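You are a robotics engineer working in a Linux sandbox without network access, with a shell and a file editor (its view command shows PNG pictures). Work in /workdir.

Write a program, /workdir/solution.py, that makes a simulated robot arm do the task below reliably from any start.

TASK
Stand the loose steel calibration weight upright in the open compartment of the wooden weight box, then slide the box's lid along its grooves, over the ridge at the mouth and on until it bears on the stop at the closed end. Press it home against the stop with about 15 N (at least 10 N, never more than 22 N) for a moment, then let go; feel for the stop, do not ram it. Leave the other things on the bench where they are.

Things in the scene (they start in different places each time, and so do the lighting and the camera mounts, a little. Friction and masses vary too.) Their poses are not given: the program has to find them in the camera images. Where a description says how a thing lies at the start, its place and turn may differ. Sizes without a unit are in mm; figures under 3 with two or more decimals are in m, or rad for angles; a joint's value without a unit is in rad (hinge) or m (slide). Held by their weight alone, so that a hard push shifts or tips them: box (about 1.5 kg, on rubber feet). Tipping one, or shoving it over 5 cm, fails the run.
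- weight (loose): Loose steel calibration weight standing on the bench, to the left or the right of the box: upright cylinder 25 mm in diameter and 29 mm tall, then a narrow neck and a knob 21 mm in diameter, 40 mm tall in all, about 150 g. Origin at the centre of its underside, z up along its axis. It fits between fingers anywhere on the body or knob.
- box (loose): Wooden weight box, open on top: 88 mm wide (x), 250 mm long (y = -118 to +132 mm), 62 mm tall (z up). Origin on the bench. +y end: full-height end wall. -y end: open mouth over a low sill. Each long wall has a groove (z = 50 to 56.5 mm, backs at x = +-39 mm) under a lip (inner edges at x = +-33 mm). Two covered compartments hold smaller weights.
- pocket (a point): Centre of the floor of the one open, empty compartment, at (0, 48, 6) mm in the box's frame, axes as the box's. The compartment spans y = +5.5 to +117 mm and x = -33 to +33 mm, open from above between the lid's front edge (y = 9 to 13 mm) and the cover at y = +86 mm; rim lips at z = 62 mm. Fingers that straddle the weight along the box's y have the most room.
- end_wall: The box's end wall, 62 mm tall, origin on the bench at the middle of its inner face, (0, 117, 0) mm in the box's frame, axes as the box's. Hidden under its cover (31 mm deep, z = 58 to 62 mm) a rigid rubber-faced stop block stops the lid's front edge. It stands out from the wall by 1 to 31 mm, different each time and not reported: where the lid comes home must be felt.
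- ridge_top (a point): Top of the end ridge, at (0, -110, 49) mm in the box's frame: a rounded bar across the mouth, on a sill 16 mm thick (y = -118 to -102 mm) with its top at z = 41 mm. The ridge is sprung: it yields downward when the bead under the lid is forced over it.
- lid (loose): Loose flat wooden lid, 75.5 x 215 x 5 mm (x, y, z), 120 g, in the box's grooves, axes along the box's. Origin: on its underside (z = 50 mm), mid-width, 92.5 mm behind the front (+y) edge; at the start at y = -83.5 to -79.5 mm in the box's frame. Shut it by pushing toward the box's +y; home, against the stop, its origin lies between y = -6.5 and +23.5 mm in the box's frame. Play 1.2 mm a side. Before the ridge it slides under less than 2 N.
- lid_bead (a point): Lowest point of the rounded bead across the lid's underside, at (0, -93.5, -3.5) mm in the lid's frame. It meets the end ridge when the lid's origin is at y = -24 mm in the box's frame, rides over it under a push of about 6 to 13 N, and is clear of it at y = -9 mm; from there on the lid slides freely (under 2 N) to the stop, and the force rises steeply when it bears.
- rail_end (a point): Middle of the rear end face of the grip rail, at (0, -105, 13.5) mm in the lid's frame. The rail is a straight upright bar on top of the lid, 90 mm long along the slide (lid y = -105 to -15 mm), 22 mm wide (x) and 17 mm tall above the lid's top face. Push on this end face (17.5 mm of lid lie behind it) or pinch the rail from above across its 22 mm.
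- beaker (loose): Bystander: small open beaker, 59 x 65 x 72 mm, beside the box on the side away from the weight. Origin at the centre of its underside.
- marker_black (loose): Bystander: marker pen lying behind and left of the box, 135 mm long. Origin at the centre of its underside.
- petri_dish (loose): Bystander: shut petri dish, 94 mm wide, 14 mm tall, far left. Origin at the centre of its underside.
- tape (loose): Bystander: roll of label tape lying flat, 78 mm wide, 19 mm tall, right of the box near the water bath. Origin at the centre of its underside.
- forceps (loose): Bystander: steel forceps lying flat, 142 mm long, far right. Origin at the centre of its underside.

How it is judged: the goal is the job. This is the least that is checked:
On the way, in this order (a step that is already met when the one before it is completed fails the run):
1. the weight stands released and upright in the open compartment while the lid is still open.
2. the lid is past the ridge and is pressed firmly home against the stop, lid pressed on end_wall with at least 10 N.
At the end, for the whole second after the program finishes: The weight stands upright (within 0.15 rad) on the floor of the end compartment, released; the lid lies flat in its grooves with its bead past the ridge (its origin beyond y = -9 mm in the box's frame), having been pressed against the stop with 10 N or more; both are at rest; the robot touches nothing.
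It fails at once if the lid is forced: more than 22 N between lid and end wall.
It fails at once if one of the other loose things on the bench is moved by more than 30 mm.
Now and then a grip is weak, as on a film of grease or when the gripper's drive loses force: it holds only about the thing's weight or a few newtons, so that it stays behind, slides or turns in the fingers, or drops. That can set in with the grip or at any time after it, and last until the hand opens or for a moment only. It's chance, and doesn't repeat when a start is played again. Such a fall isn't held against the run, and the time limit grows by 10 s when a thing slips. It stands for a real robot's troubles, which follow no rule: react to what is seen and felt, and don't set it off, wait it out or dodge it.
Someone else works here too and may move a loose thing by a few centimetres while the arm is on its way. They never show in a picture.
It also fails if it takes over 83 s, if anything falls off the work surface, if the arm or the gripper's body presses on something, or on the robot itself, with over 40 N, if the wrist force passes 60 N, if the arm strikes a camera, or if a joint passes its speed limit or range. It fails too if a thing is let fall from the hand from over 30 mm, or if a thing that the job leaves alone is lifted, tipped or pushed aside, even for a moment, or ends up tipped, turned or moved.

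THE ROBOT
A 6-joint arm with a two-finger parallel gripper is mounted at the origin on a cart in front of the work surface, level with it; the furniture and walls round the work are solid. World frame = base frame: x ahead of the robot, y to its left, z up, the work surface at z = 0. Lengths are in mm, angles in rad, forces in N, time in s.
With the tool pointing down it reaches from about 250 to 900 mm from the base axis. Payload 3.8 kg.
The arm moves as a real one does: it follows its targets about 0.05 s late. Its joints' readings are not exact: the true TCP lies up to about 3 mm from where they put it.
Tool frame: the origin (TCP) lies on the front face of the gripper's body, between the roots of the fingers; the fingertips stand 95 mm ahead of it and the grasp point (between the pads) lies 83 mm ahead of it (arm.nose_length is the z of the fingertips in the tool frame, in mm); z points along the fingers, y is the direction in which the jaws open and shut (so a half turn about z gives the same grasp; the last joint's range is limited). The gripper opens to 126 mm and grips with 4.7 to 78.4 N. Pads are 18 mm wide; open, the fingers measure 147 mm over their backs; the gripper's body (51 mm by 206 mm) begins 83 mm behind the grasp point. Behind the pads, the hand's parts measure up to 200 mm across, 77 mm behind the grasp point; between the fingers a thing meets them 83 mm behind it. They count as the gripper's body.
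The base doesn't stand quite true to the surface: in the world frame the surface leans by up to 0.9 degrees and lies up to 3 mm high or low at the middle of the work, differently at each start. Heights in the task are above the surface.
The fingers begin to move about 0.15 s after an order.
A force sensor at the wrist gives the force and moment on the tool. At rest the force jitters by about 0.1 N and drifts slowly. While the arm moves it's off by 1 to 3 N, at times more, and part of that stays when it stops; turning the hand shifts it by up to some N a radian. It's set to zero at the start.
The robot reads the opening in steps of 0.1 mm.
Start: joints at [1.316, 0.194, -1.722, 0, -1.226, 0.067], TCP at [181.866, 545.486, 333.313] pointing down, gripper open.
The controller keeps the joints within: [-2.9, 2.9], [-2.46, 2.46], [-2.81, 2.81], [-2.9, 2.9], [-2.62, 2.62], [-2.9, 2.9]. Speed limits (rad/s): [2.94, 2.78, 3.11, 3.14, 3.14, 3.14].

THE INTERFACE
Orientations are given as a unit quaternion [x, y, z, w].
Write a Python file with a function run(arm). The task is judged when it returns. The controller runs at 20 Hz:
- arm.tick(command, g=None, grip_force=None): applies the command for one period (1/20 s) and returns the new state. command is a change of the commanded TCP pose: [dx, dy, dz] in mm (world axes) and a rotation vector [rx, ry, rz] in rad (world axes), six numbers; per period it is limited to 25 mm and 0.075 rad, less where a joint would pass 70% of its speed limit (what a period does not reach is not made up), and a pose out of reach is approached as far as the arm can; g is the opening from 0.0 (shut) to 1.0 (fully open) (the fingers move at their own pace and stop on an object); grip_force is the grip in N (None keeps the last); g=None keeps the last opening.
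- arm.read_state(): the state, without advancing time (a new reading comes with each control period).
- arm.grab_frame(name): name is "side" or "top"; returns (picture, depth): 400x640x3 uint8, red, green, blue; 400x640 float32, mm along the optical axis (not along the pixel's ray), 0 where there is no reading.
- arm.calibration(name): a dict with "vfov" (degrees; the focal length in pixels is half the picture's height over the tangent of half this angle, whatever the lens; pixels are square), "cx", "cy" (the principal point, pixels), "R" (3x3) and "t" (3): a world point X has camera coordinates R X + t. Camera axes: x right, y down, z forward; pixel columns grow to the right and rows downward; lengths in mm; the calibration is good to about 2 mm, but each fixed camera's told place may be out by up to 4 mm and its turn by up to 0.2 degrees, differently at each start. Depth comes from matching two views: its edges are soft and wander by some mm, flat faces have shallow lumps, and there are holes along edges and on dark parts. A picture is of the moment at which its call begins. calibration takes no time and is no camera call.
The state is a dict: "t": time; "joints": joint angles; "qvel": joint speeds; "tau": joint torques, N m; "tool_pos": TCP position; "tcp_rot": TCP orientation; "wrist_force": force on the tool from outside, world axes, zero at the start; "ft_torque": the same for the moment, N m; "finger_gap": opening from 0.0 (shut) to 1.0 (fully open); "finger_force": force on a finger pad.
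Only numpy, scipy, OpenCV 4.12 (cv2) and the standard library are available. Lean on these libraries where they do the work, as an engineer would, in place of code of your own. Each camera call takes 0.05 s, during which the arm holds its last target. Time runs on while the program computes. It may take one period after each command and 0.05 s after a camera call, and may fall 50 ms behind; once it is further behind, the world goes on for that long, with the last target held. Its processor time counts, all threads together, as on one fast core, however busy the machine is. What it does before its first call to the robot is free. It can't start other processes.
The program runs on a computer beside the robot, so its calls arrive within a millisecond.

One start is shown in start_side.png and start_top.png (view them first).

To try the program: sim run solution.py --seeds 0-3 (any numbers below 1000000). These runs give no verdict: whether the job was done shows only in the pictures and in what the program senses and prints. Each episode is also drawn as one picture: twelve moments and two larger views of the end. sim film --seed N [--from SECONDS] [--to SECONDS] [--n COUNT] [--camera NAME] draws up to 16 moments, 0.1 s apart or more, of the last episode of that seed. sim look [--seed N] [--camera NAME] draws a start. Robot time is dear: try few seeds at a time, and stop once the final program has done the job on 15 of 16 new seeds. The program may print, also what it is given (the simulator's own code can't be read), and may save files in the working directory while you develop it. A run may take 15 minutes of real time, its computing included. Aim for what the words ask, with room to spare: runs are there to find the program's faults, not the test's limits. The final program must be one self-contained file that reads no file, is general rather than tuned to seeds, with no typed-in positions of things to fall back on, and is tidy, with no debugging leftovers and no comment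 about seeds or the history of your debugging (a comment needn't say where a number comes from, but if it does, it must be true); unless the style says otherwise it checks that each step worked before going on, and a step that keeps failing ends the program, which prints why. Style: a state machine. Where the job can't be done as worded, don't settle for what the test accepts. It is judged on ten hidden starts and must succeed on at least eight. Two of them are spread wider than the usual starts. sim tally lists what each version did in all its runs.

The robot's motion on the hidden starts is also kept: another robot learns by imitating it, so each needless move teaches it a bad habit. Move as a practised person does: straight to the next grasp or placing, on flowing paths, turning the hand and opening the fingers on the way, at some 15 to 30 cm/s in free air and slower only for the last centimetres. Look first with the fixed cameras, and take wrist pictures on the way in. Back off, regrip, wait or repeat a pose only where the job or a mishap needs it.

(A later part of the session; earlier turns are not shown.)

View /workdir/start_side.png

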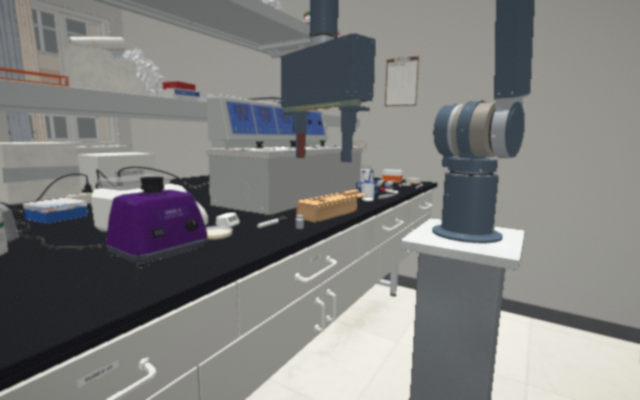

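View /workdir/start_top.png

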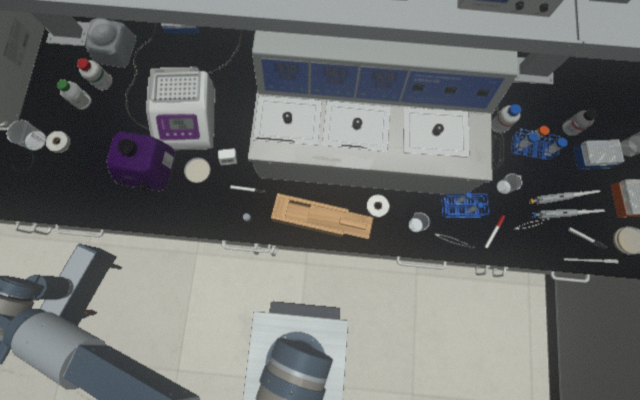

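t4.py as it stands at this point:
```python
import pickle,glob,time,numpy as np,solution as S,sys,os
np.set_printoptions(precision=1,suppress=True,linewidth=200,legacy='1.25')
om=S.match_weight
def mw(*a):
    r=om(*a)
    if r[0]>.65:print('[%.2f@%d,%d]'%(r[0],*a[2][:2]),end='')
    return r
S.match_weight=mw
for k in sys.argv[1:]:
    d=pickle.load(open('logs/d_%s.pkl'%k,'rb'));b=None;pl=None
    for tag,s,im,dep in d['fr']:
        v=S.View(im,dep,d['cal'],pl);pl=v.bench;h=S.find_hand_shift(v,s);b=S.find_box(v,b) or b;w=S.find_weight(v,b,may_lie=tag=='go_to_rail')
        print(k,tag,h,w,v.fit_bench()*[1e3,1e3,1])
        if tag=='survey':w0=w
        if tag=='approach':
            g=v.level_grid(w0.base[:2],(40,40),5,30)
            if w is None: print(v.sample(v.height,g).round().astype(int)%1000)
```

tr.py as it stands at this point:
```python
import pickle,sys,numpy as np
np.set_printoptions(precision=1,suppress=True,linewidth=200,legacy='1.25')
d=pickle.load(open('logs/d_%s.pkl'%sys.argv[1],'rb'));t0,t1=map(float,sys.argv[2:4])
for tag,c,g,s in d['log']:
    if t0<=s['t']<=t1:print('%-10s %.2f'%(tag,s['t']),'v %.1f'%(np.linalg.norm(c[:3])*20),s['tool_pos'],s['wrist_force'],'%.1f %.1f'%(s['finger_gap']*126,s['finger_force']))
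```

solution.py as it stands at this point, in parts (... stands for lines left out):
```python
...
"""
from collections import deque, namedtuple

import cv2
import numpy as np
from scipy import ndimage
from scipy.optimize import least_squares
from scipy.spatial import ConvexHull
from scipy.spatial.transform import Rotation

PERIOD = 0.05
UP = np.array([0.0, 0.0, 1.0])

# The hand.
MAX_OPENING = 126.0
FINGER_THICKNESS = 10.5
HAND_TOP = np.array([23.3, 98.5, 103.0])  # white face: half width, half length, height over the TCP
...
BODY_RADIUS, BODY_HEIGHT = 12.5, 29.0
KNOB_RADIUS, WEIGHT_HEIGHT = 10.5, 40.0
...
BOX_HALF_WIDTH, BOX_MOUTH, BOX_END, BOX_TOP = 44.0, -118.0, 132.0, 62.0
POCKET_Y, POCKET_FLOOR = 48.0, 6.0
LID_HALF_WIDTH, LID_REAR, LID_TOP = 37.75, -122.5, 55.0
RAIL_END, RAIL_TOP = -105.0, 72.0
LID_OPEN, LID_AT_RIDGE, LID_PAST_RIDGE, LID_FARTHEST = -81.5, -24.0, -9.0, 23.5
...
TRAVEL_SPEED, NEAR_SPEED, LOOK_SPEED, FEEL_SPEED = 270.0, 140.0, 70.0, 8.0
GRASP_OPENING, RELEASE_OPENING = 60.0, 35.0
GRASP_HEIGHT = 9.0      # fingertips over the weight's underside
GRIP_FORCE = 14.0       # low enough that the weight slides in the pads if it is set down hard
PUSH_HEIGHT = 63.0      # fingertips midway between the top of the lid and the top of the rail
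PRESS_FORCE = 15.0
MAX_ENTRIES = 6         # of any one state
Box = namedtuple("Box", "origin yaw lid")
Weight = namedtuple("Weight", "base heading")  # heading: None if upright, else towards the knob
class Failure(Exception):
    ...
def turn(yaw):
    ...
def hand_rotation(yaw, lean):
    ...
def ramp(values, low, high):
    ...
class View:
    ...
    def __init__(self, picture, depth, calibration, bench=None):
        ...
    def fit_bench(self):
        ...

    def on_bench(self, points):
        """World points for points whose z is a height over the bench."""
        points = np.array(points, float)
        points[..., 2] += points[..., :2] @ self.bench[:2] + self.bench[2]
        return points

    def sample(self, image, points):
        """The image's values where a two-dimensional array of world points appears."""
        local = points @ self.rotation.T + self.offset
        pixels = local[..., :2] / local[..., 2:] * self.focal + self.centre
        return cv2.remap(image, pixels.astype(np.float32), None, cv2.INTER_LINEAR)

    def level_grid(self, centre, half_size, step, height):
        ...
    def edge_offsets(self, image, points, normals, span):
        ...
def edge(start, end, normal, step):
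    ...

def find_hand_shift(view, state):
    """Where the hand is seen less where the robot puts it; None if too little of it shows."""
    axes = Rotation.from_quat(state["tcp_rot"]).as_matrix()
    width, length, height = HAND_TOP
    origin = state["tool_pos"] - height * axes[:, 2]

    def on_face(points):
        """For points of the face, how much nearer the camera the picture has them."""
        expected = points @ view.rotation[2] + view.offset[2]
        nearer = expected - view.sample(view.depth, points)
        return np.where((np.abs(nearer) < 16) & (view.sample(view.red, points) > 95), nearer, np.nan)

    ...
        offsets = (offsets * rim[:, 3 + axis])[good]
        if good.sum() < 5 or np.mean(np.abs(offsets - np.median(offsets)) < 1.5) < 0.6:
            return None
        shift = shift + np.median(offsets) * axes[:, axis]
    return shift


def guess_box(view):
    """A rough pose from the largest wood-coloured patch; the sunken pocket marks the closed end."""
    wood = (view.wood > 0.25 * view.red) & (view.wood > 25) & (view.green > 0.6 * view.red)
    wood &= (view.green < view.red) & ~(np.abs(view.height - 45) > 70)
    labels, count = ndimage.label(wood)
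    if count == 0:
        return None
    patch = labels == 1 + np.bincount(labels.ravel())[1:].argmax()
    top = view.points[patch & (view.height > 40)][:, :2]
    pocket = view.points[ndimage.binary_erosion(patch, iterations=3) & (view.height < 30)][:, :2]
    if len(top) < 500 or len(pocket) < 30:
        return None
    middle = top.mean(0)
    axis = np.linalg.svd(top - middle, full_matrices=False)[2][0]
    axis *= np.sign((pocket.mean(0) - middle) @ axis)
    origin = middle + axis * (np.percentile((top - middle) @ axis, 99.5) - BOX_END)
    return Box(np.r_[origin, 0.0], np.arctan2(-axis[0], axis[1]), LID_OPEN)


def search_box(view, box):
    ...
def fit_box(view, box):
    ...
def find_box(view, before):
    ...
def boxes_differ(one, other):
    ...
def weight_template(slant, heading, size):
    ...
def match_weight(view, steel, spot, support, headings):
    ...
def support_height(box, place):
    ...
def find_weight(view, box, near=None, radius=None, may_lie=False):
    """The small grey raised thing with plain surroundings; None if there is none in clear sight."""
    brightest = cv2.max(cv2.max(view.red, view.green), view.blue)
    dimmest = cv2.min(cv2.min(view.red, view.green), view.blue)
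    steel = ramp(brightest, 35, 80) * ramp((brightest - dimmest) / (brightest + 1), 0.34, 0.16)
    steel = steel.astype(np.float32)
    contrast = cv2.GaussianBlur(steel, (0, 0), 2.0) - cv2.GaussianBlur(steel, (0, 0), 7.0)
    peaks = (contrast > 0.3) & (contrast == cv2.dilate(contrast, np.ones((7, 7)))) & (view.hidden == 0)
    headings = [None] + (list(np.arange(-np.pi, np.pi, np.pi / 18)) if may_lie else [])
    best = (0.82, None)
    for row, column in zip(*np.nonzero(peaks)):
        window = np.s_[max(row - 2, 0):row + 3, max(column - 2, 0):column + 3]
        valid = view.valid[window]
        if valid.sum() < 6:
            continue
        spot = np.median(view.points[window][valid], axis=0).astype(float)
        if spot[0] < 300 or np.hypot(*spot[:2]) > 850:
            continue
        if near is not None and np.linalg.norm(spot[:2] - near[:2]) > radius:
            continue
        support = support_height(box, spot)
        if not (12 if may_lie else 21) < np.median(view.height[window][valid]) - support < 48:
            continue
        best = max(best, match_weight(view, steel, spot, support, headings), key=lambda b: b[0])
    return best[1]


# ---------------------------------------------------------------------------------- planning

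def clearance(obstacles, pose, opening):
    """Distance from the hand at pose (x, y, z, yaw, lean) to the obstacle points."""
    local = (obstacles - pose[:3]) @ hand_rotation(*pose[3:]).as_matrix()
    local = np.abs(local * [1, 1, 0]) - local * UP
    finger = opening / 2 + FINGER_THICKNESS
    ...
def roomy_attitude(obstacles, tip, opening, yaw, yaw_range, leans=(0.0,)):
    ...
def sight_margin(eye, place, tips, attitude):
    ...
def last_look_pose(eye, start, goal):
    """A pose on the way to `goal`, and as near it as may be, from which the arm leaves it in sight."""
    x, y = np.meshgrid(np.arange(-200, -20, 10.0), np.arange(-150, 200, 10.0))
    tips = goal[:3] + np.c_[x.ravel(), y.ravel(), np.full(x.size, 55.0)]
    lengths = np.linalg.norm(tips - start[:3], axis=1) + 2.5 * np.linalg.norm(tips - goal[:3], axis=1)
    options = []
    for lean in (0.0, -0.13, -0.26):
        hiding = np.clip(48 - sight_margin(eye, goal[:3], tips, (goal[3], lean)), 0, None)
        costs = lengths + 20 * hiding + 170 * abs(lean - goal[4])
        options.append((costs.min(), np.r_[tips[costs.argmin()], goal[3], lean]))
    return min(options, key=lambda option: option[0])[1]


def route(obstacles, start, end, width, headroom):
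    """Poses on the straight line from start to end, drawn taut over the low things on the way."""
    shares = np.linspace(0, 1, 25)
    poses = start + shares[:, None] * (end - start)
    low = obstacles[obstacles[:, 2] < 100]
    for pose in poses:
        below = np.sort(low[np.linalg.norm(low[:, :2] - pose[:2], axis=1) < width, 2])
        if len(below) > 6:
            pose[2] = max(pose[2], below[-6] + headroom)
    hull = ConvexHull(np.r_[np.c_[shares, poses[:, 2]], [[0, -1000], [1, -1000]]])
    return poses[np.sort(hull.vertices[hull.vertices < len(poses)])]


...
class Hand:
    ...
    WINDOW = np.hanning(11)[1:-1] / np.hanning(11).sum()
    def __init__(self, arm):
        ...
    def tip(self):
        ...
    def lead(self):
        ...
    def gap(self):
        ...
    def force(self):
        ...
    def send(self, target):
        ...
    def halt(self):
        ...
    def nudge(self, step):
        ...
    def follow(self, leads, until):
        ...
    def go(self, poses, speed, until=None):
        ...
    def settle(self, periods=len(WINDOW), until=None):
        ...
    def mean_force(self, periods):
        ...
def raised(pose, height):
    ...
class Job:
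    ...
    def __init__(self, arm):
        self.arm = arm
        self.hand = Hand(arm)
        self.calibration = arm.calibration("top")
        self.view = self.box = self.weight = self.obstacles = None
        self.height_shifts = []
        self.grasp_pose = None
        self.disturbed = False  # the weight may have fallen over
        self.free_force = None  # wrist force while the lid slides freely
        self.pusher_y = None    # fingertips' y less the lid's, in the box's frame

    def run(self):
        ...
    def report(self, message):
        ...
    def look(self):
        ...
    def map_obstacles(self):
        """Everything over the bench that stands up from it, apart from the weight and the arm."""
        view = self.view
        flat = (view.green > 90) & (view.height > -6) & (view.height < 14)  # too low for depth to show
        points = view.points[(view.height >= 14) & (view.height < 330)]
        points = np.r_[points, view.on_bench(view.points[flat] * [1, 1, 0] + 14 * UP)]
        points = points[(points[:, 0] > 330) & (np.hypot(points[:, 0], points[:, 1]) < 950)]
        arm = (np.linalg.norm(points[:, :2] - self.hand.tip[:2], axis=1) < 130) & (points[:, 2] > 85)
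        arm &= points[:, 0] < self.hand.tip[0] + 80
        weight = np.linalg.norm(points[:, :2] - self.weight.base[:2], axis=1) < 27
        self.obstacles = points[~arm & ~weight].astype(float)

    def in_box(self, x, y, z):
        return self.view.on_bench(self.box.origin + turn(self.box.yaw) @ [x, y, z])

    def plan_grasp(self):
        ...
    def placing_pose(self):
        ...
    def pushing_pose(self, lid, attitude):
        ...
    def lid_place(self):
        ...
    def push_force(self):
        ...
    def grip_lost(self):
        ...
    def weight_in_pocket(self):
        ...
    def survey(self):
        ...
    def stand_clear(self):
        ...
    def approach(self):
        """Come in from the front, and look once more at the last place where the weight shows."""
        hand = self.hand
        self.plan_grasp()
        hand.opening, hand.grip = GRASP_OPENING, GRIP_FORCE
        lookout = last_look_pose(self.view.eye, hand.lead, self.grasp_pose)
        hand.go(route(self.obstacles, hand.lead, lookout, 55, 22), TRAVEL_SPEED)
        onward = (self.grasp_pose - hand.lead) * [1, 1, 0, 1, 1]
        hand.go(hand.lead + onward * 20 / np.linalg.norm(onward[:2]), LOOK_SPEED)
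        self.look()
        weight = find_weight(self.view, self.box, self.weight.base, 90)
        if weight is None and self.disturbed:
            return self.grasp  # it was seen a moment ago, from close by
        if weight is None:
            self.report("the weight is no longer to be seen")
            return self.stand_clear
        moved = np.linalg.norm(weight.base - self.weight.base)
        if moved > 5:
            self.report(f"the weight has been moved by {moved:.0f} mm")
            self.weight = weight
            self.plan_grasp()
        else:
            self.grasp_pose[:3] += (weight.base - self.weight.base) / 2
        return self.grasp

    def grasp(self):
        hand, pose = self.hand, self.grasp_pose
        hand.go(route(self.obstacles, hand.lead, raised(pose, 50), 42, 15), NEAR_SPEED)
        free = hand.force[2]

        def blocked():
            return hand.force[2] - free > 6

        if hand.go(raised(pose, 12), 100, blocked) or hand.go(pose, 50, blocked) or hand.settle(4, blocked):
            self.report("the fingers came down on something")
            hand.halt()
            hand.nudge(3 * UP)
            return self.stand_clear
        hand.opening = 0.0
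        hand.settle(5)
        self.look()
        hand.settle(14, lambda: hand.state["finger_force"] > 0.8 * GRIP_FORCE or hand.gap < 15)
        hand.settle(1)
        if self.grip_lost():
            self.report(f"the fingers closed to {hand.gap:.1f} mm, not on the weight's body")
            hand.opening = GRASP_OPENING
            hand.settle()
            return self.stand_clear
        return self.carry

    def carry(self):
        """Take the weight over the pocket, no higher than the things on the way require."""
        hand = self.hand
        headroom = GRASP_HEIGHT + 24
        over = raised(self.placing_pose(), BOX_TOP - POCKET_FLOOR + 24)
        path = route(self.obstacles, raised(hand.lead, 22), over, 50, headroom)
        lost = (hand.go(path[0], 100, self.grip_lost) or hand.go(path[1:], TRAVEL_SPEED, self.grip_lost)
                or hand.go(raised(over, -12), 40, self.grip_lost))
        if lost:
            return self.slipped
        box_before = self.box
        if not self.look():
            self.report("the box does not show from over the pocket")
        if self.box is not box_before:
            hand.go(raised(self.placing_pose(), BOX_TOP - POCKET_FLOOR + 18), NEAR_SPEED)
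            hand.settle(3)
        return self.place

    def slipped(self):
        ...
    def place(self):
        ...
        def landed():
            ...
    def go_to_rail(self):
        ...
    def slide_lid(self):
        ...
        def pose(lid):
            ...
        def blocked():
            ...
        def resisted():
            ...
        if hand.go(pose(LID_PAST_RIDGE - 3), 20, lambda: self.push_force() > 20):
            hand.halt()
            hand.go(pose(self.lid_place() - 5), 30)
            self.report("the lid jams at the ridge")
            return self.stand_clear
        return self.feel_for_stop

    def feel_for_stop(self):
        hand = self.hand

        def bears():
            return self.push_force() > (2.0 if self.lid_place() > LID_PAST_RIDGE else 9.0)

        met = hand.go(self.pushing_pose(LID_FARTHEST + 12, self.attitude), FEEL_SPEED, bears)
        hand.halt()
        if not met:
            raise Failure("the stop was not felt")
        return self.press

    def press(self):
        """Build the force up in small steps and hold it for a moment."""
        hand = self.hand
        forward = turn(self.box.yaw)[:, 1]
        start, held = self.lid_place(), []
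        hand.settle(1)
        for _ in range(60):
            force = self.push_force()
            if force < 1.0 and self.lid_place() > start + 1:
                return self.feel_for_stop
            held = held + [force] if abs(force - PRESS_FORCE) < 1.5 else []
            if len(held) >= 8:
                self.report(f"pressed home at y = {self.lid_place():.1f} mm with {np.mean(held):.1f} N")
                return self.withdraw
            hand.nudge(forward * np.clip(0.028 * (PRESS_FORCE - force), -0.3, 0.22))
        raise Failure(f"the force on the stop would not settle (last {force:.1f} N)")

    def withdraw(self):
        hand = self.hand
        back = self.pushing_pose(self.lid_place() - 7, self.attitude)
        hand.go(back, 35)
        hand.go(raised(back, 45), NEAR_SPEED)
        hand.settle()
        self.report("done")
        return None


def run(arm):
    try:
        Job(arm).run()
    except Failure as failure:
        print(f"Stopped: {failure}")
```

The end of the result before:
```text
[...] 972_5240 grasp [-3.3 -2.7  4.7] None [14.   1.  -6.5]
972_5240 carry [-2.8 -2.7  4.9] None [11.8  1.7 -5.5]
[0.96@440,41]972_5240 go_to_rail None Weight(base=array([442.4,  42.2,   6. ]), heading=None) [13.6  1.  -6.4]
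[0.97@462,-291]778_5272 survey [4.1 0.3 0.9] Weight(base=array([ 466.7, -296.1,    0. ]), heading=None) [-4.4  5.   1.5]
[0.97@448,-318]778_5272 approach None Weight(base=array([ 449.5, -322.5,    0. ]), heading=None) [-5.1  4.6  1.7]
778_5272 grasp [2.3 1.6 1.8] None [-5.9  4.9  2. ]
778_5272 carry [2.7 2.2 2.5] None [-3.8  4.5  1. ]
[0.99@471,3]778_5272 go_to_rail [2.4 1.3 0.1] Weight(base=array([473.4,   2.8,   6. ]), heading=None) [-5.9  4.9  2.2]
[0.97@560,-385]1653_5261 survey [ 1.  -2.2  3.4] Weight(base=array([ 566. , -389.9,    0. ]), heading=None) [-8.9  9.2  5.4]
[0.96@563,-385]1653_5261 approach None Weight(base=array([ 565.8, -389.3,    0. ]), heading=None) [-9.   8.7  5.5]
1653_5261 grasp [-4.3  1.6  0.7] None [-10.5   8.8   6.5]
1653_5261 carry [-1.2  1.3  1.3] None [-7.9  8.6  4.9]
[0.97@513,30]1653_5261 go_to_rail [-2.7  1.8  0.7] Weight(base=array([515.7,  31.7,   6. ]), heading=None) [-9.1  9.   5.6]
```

```bash
cd /workdir; python3 tr.py 2747_5259 15.0 15.55; python3 tr.py 778_5272 14.8 15.3; cat > t5.py <<'E'
import pickle,glob,time,numpy as np,solution as S,sys,os,cv2
from scipy.spatial.transform import Rotation as Rot
np.set_printoptions(precision=1,suppress=True,linewidth=200,legacy='1.25')
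row=[]
for k in sys.argv[1:]:
    d=pickle.load(open('logs/d_%s.pkl'%k,'rb'))
    for tag,s,im,dep in d['fr']:
        v=S.View(im,dep,d['cal'])
        if tag=='approach' or S.find_hand_shift(v,s) is None:
            R=Rot.from_quat(s['tcp_rot']).as_matrix()
            X,Y=np.meshgrid(np.arange(-50,50,.6),np.arange(-130,130,.6))
            o=v.sample(im[...,::-1].copy(),np.stack([X,Y,X*0-103],-1)@R.T+s['tool_pos']);cv2.putText(o,tag,(2,12),0,.5,(0,255,255));row.append(o);print(k,tag,S.find_hand_shift(v,s),o[360,83])
cv2.imwrite('a.png',np.hstack(row))
E
python3 t5.py 1206_5242 972_5240 778_5272 1653_5261 3600_5237 2223_5259
```

View /workdir/a.png

```text
press      15.00 v 1.1 [ 462.  -128.2  155.1] [ -5.2 -10.3   0.9] 0.5 6.6
press      15.05 v 1.2 [ 462.  -128.2  155.1] [ -5.2 -10.4   0.9] 0.5 6.6
press      15.10 v 1.1 [ 462.  -128.2  155.1] [ -5.1 -10.2   1.1] 0.5 6.6
press      15.15 v 1.3 [ 462.  -128.2  155.1] [ -5.3 -10.3   1. ] 0.5 6.6
press      15.20 v 1.2 [ 462.  -128.2  155.1] [ -5.2 -10.4   1. ] 0.5 6.6
press      15.25 v 1.1 [ 462.  -128.2  155.1] [ -5.1 -10.3   0.9] 0.5 6.6
press      15.30 v 1.2 [ 462.  -128.2  155.1] [ -5.1 -10.4   1. ] 0.5 6.6
press      15.35 v 1.1 [ 462.  -128.2  155.1] [ -5.2 -10.3   0.9] 0.5 6.6
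press      15.40 v 1.2 [ 462.  -128.2  155.1] [ -5.  -10.4   0.9] 0.5 6.5
press      15.45 v 1.2 [ 462.  -128.1  155.1] [ -6.3 -14.3   1.4] 0.5 8.6
press      15.50 v 1.1 [ 462.  -128.1  155.1] [ -7.1 -16.8   1.6] 0.5 10.0
press      15.55 v 2.6 [ 462.  -128.1  155.1] [ -7.  -16.6   1.7] 0.5 9.9
press      14.80 v 1.7 [ 445.8 -160.9  156.4] [ 0.3 -8.9 -0.3] 0.5 6.0
press      14.85 v 1.7 [ 445.8 -161.   156.4] [ 0.2 -8.7 -0.3] 0.5 6.0
press      14.90 v 1.8 [ 445.8 -161.   156.4] [ 0.1 -8.7 -0.3] 0.5 6.0
press      14.95 v 1.8 [ 445.8 -160.9  156.5] [ -0.9 -11.1   0.3] 0.5 7.2
press      15.00 v 0.4 [ 445.8 -160.8  156.5] [ -1.9 -14.5   0.6] 0.5 9.1
press      15.05 v 1.6 [ 445.8 -160.8  156.5] [ -2.1 -15.    0.5] 0.5 9.2
press      15.10 v 1.9 [ 445.8 -160.8  156.5] [ -2.3 -14.8   0.5] 0.5 9.1
press      15.15 v 1.8 [ 445.8 -160.8  156.5] [ -2.2 -14.8   0.4] 0.5 9.1
press      15.20 v 1.8 [ 445.8 -160.8  156.5] [ -2.2 -14.8   0.3] 0.5 9.1
press      15.25 v 1.8 [ 445.8 -160.8  156.5] [ -2.2 -14.6   0.5] 0.5 9.1
press      15.30 v 1.7 [ 445.8 -160.8  156.5] [ -2.1 -14.5   0.5] 0.5 9.1
1206_5242 approach None [191 187 183]
1206_5242 survey None [192 190 185]
1206_5242 approach None [188 186 182]
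972_5240 approach None [213 206 200]
972_5240 approach None [109  93  79]
972_5240 go_to_rail None [211 203 198]
778_5272 approach None [207 201 193]
1653_5261 approach None [221 218 216]
3600_5237 approach [-3.5  1.2 -1.3] [228 225 222]
2223_5259 approach None [228 232 231]
```

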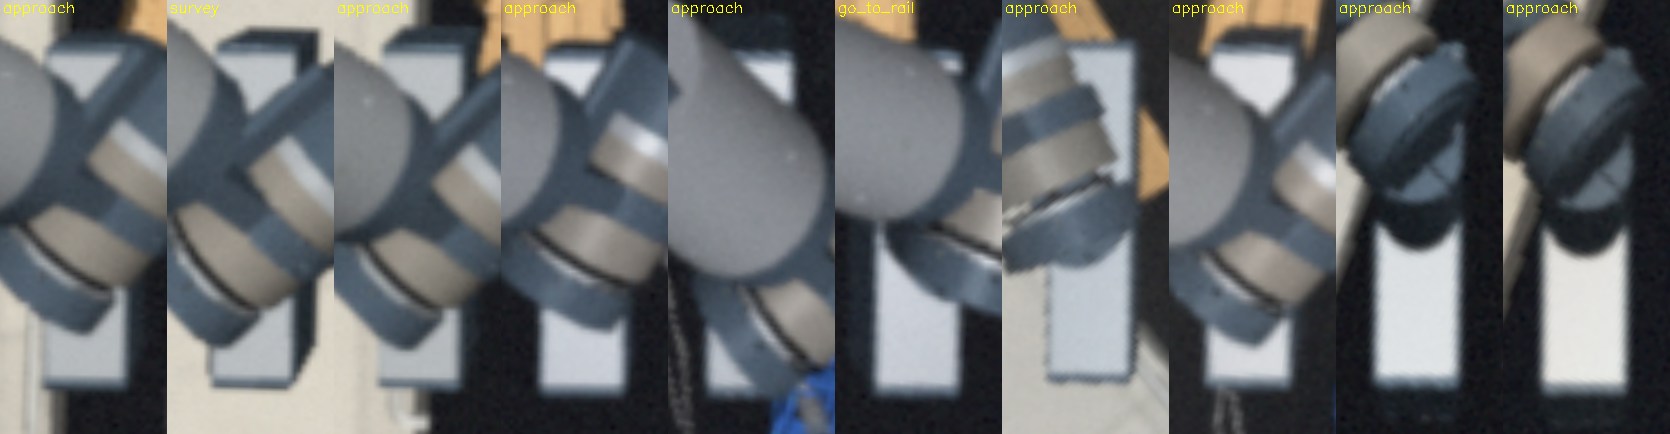

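```bash
cd /workdir; python3 - <<'E'
s=open('solution.py').read()
a=s.index("    def on_face(points):");b=s.index("def guess_box")
s=s[:a]+'''    def nearer(points):
        """For points of the face, how much nearer the camera the picture has them."""
        return points @ view.rotation[2] + view.offset[2] - view.sample(view.depth, points)

    x, y = np.meshgrid(np.arange(-13, 14, 2.0), np.r_[-88:-40:2.0, 42:90:2.0])
    face = origin + np.stack([x, y, 0 * x], -1) @ axes.T
    errors = nearer(face)
    shown = (np.abs(errors) < 16) & (view.sample(view.red, face) > 95)
    if shown.sum() < 100:
        return None
    white = np.median(view.sample(view.red, face)[shown])
    ray = view.eye - origin
    shift = ray * np.median(errors[shown]) / -(ray @ view.rotation[2])
    long_sides = [np.vstack([edge((s * width, e * 50, 0), (s * width, e * 92, 0), (s, 0, 0), 3)
                             for e in (-1, 1)]) for s in (-1, 1)]
    ends = [edge((-16, e * length, 0), (16, e * length, 0), (0, e, 0), 3) for e in (-1, 1)]
    for axis, rims in enumerate((long_sides, ends)):
        estimates = []
        for rim in rims:
            points, normals = origin + shift + rim[:, :3] @ axes.T, rim[:, 3:] @ axes.T
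            offsets, slopes = view.edge_offsets(view.red, points, normals, 12)
            inside = (points + (offsets - 6)[:, None] * normals)[None]
            good = (slopes > 0.1 * white) & (np.abs(view.sample(view.red, inside)[0] / white - 1) < 0.1)
            offsets = offsets[good]
            if good.sum() >= 5 and np.mean(np.abs(offsets - np.median(offsets)) < 1.0) > 0.6:
                estimates.append(np.median(offsets) * rim[0, 3 + axis])
        if not estimates or np.ptp(estimates) > 4.5:
            return None
        shift = shift + np.mean(estimates) * axes[:, axis]
    return shift


'''+s[b:]
a=s.index("    steel = steel.astype");b=s.index("# ---------------------------------------------------------------------------------- planning")
s=s[:a]+'''    steel = (steel * ~(view.height > 125)).astype(np.float32)
    contrast = cv2.GaussianBlur(steel, (0, 0), 2.0) - cv2.GaussianBlur(steel, (0, 0), 7.0)
    peaks = (contrast > 0.3) & (contrast == cv2.dilate(contrast, np.ones((7, 7))))
    headings = [None] + (list(np.arange(-np.pi, np.pi, np.pi / 18)) if may_lie else [])
    best = (0.82, None)
    for row, column in zip(*np.nonzero(peaks)):
        spot = view.point_at(row, column, LID_TOP)
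        if spot[0] < 300 or np.hypot(*spot[:2]) > 850:
            continue
        if near is not None and np.linalg.norm(spot[:2] - near[:2]) > radius:
            continue
        support = support_height(box, spot)
        heights = view.height[max(row - 2, 0):row + 3, max(column - 2, 0):column + 3]
        heights = heights[heights < 125] - support
        # Depth on so small a thing is often missing, so it serves only to rule things out.
        if len(heights) >= 12 and not 12 < np.percentile(heights, 80) < 55:
            continue
        spot = view.point_at(row, column, support + WEIGHT_HEIGHT / 2)
        best = max(best, match_weight(view, steel, spot, support, headings), key=lambda b: b[0])
    return best[1]


'''+s[b:]
s=s.replace('''    def sample(self, image, points):''','''    def point_at(self, row, column, height):
        """The point of a pixel's ray that lies at a given height over the bench."""
        ray = np.r_[([column, row] - self.centre) / self.focal, 1.0] @ self.rotation
        normal = np.r_[-self.bench[:2], 1.0]
        return self.eye + ray * (height + self.bench[2] - normal @ self.eye) / (normal @ ray)

    def sample(self, image, points):''')
s=s.replace("np.clip(48 - sight","np.clip(55 - sight")
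a=s.index("def route(");b=s.index("    hull = Convex")
s=s[:a]+'''def route(low_things, start, end, opening, headroom):
    """Poses on the straight line from start to end, drawn taut over the low things on the way."""
    shares = np.linspace(0, 1, 25)
    poses = start + shares[:, None] * (end - start)
    reach = np.array([30.0, opening / 2 + FINGER_THICKNESS + 10])
    for pose in poses:
        local = (low_things[:, :2] - pose[:2]) @ turn(pose[3])[:2, :2]
        below = np.sort(low_things[(np.abs(local) < reach).all(1), 2])
        if len(below) > 6:
            pose[2] = max(pose[2], below[-6] + headroom)
'''+s[b:]
s=s.replace("route(self.obstacles, hand.lead, lookout, 55, 22)","route(self.low_things, hand.lead, lookout, GRASP_OPENING, 25)")
s=s.replace("route(self.obstacles, hand.lead, raised(pose, 50), 42, 15)","route(self.low_things, hand.lead, raised(pose, 50), GRASP_OPENING, 18)")
s=s.replace("route(self.obstacles, raised(hand.lead, 22), over, 50, headroom)","route(self.low_things, raised(hand.lead, 25), over, GRASP_OPENING, headroom)")
s=s.replace('''        self.obstacles = points[~arm & ~weight].astype(float)
''','''        self.obstacles = points[~arm & ~weight].astype(float)
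        tall, low = self.obstacles[self.obstacles[:, 2] > 130], self.obstacles[self.obstacles[:, 2] < 100]
        from_tall = KDTree(tall[:, :2]).query(low[:, :2], distance_upper_bound=25)[0]
        self.low_things = low[np.isinf(from_tall)]  # the foot of a wall is not to be stepped over
''').replace("import ConvexHull","import ConvexHull, KDTree").replace("self.weight = self.obstacles = None","self.weight = self.obstacles = self.low_things = None")
a=s.index("    def feel_for_stop(self):");b=s.index("    def withdraw")
s=s[:a]+'''    def feel_for_stop(self):
        hand = self.hand

        def bears():
            return self.push_force() > (1.5 if self.lid_place() > LID_PAST_RIDGE else 8.0)

        met = hand.go(self.pushing_pose(LID_FARTHEST + 12, self.attitude), FEEL_SPEED, bears)
        hand.halt()
        if not met:
            raise Failure("the stop was not felt")
        return self.press

    def press(self):
        """Run on into the stop in shrinking steps, and hold the force for a moment.

        The joints stick when they stop and then break free with a jump, so the force is reached
        in one go, and one that is near enough is left as it is.
        """
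        hand = self.hand
        forward = turn(self.box.yaw)[:, 1]
        start, held = self.lid_place(), []
        before, step, stiffness = 0.0, FEEL_SPEED * PERIOD, 22.0
        for count in range(80):
            force = self.push_force()
            if force < 1.0 and count > 2:
                return self.feel_for_stop
            rise, before = max(force - before, 0.0), force
            if count > 0 and step > 0.1:
                stiffness = np.clip(rise / step, 12.0, 24.0)
            coming = force + 0.45 * rise  # the arm has not yet caught up with its target
            if force > PRESS_FORCE + 5:
                step = -0.3
            elif coming > PRESS_FORCE - 1 or (held and force > PRESS_FORCE - 3.2):
                step = 0.0
            else:
                step = min((PRESS_FORCE - coming) / stiffness, 0.3)
            if step <= 0.1 and force > PRESS_FORCE - 2.7 or held and step == 0:
                held.append(force)
            else:
                held = []
            if len(held) >= 10:
                self.report(f"pressed home at y = {self.lid_place():.1f} mm with {np.mean(held):.1f} N")
                return self.withdraw
            if self.lid_place() > start + 8:
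                raise Failure(f"the box gives way at {force:.1f} N")
            hand.nudge(step * forward)
        raise Failure(f"the force on the stop would not settle (last {force:.1f} N)")

'''+s[b:]
open('solution.py','w').write(s)
E
sed -i 's/if w is None: print.*/pass/' t4.py; python3 t4.py $(ls logs | grep d_ | sed 's/d_//;s/.pkl//' | grep _52) | cut -c1-170
```

```text
[0.98@492,-327]1206_5242 survey [ 3.3 -3.5  5.5] Weight(base=array([ 493.7, -328.2,    0. ]), heading=None) [ 5.7 11.4  0.6]
[0.97@510,-335]1206_5242 approach None Weight(base=array([ 511.2, -337.4,    0. ]), heading=None) [ 5.4 11.2  0.5]
[0.97@510,-335]1206_5242 survey None Weight(base=array([ 511.2, -337.4,    0. ]), heading=None) [ 7.  11.3 -0. ]
[0.97@510,-335]1206_5242 approach None Weight(base=array([ 511.2, -337.4,    0. ]), heading=None) [ 5.  11.1  1. ]
[0.68@580,-400][0.69@398,-36]1206_5242 grasp None None [ 7.6 11.2 -0.5]
[0.72@617,184]1206_5242 carry None None [ 4.6 11.3  1.1]
[0.67@734,235][0.80@623,-276][0.70@520,-193][0.97@503,-11]1206_5242 go_to_rail None Weight(base=array([503. , -11.3,   6. ]), heading=None) [ 7.2 11.7 -0.4]
[0.97@562,-388]1653_5261 survey None Weight(base=array([ 565.9, -389.1,    0. ]), heading=None) [-8.9  9.2  5.4]
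[0.96@562,-388]1653_5261 approach [-2.9 -0.1  2.7] Weight(base=array([ 565.9, -389.1,    0. ]), heading=None) [-9.   8.7  5.5]
[0.81@579,-340]1653_5261 grasp [-4.3 -0.5  0.7] None [-10.5   8.8   6.5]
[0.71@463,68]1653_5261 carry None None [-7.9  8.6  4.9]
[0.69@748,237][0.65@631,-226][0.72@622,-268][0.79@586,250][0.82@499,-132][0.97@514,30]1653_5261 go_to_rail None Weight(base=array([515.8,  31.9,   6. ]), heading=None) [-
[0.98@411,-453]1679_5272 survey [ 0.2 -2.8  5.3] Weight(base=array([ 410.4, -452.2,    0. ]), heading=None) [ 9.6 -5.   1.4]
[0.98@411,-453][0.71@363,-460][0.68@359,-440]1679_5272 approach None Weight(base=array([ 409.4, -452.2,    0. ]), heading=None) [ 5.9 -5.1  3.4]
[0.66@681,237]1679_5272 grasp None None [ 4.8 -5.   4. ]
1679_5272 carry None None [ 9.2 -5.3  1.6]
[0.77@561,-73][0.68@490,-150][0.97@474,167][0.72@444,-610]1679_5272 go_to_rail None Weight(base=array([476.2, 168.5,   6. ]), heading=None) [ 8.4 -5.4  2.2]
[0.98@533,-318]1789_5262 survey [ 3.9 -1.1  2.9] Weight(base=array([ 533.5, -319. ,    0. ]), heading=None) [-11.7  -6.2   7.5]
[0.98@512,-329]1789_5262 approach None Weight(base=array([ 514.9, -331. ,    0. ]), heading=None) [-9.1 -6.4  6.3]
[0.65@686,236][0.68@603,-291]1789_5262 grasp None None [-8.  -6.4  5.9]
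[0.66@559,-40]1789_5262 carry None None [-7.  -6.2  5.3]
[0.66@773,-195][0.72@767,-166][0.72@744,-70][0.66@745,-236][0.67@688,-278][0.73@569,-267][0.99@509,68]1789_5262 go_to_rail None Weight(base=array([510.5,  70.8,   6. ]), 
[0.97@528,428]2223_5259 survey [-0.4 -3.3  0.2] Weight(base=array([528.2, 428.2,   0. ]), heading=None) [-4.1 -3.  -1.3]
[0.97@536,441][0.67@425,563]2223_5259 approach None Weight(base=array([537.6, 441.9,   0. ]), heading=None) [-6.9 -3.1 -0.1]
2223_5259 grasp None None [-4.6 -2.3 -1. ]
2223_5259 carry None None [-4.3 -2.9 -1.2]
[0.82@689,5][0.66@611,12][0.70@556,-28][0.72@528,-244][0.99@459,125]2223_5259 go_to_rail None Weight(base=array([461.5, 127.5,   6. ]), heading=None) [-3.4 -2.8 -1.8]
[0.98@442,-294]2747_5259 survey [-4.8 -3.7  1.3] Weight(base=array([ 443.5, -296.9,    0. ]), heading=None) [ 6.3 -6.  -7.2]
[0.98@442,-294]2747_5259 approach [-7.2 -0.9  1.7] Weight(base=array([ 443.5, -296.9,    0. ]), heading=None) [ 4.8 -6.2 -6.4]
[0.65@615,-331][0.66@563,-215]2747_5259 grasp None None [ 4.2 -5.9 -6.1]
[0.69@539,52]2747_5259 carry None None [ 7.9 -6.2 -7.8]
[0.70@827,237][0.68@800,236][0.66@743,236][0.68@720,235][0.75@621,-227][0.74@612,-122][0.97@501,28][0.73@487,-147]2747_5259 go_to_rail None Weight(base=array([504.8,  29.
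[0.68@678,240][0.98@422,-450]2820_5273 survey [-2.8  5.1 -3.2] Weight(base=array([ 423. , -452.3,    0. ]), heading=None) [  8.7  -7.2 -10.6]
[0.98@422,-450]2820_5273 approach [ 0.4  1.8 -2.8] Weight(base=array([ 423. , -452.3,    0. ]), heading=None) [  9.7  -6.8 -11.5]
2820_5273 grasp None None [  9.7  -6.7 -11.5]
[0.72@633,-17]2820_5273 carry None None [  9.8  -6.6 -11.2]
[0.66@817,-280][0.72@678,240][0.69@666,-250][0.98@486,-34][0.73@466,-348][0.67@425,-308][0.71@364,163][0.76@364,103][0.67@364,-786]2820_5273 go_to_rail None Weight(base=a
[0.97@523,433]3600_5237 survey [-1.   0.5 -0.7] Weight(base=array([525.6, 433. ,   0. ]), heading=None) [-9.8 -2.   5.5]
[0.97@523,433]3600_5237 approach None Weight(base=array([525.6, 433. ,   0. ]), heading=None) [-10.6  -2.2   6. ]
3600_5237 grasp None None [-11.5  -1.5   6.2]
[0.66@668,119]3600_5237 carry None None [-8.6 -2.8  4.9]
[0.80@612,-202][0.97@505,47]3600_5237 go_to_rail None Weight(base=array([506.2,  48. ,   6. ]), heading=None) [-9.7 -2.   5.4]
[0.97@465,-295]778_5272 survey None Weight(base=array([ 466.6, -296.4,    0. ]), heading=None) [-4.4  5.   1.5]
[0.69@679,237][0.97@447,-321]778_5272 approach None Weight(base=array([ 449.9, -322.5,    0. ]), heading=None) [-5.1  4.6  1.7]
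778_5272 grasp None None [-5.9  4.9  2. ]
[0.75@505,30]778_5272 carry None None [-3.8  4.5  1. ]
[0.70@783,242][0.65@746,245][0.68@683,240][0.67@472,-171][0.99@474,3][0.65@435,-415][0.66@407,-282]778_5272 go_to_rail None Weight(base=array([474. ,   2.9,   6. ]), head
[0.98@562,-320]972_5240 survey [-0.6 -5.5  2.4] Weight(base=array([ 564.1, -322.7,    0. ]), heading=None) [12.3  1.5 -5.6]
[0.80@551,-306]972_5240 approach None None [14.7  0.9 -6.6]
[0.65@758,231][0.98@551,-302]972_5240 survey [-0.7 -3.5  6.5] Weight(base=array([ 551.6, -300.8,    0. ]), heading=None) [14.8  1.2 -6.6]
[0.68@769,231][0.67@623,-348][0.98@551,-302]972_5240 approach None Weight(base=array([ 551.6, -300.8,    0. ]), heading=None) [14.8  1.9 -6.7]
[0.67@651,-417][0.66@365,-157]972_5240 grasp None None [14.   1.  -6.5]
972_5240 carry None None [11.8  1.7 -5.5]
[0.79@639,-208][0.76@616,-278][0.74@529,-134][0.70@509,-300][0.66@493,-375][0.96@442,42]972_5240 go_to_rail None Weight(base=array([442.9,  42.4,   6. ]), heading=None) [
```

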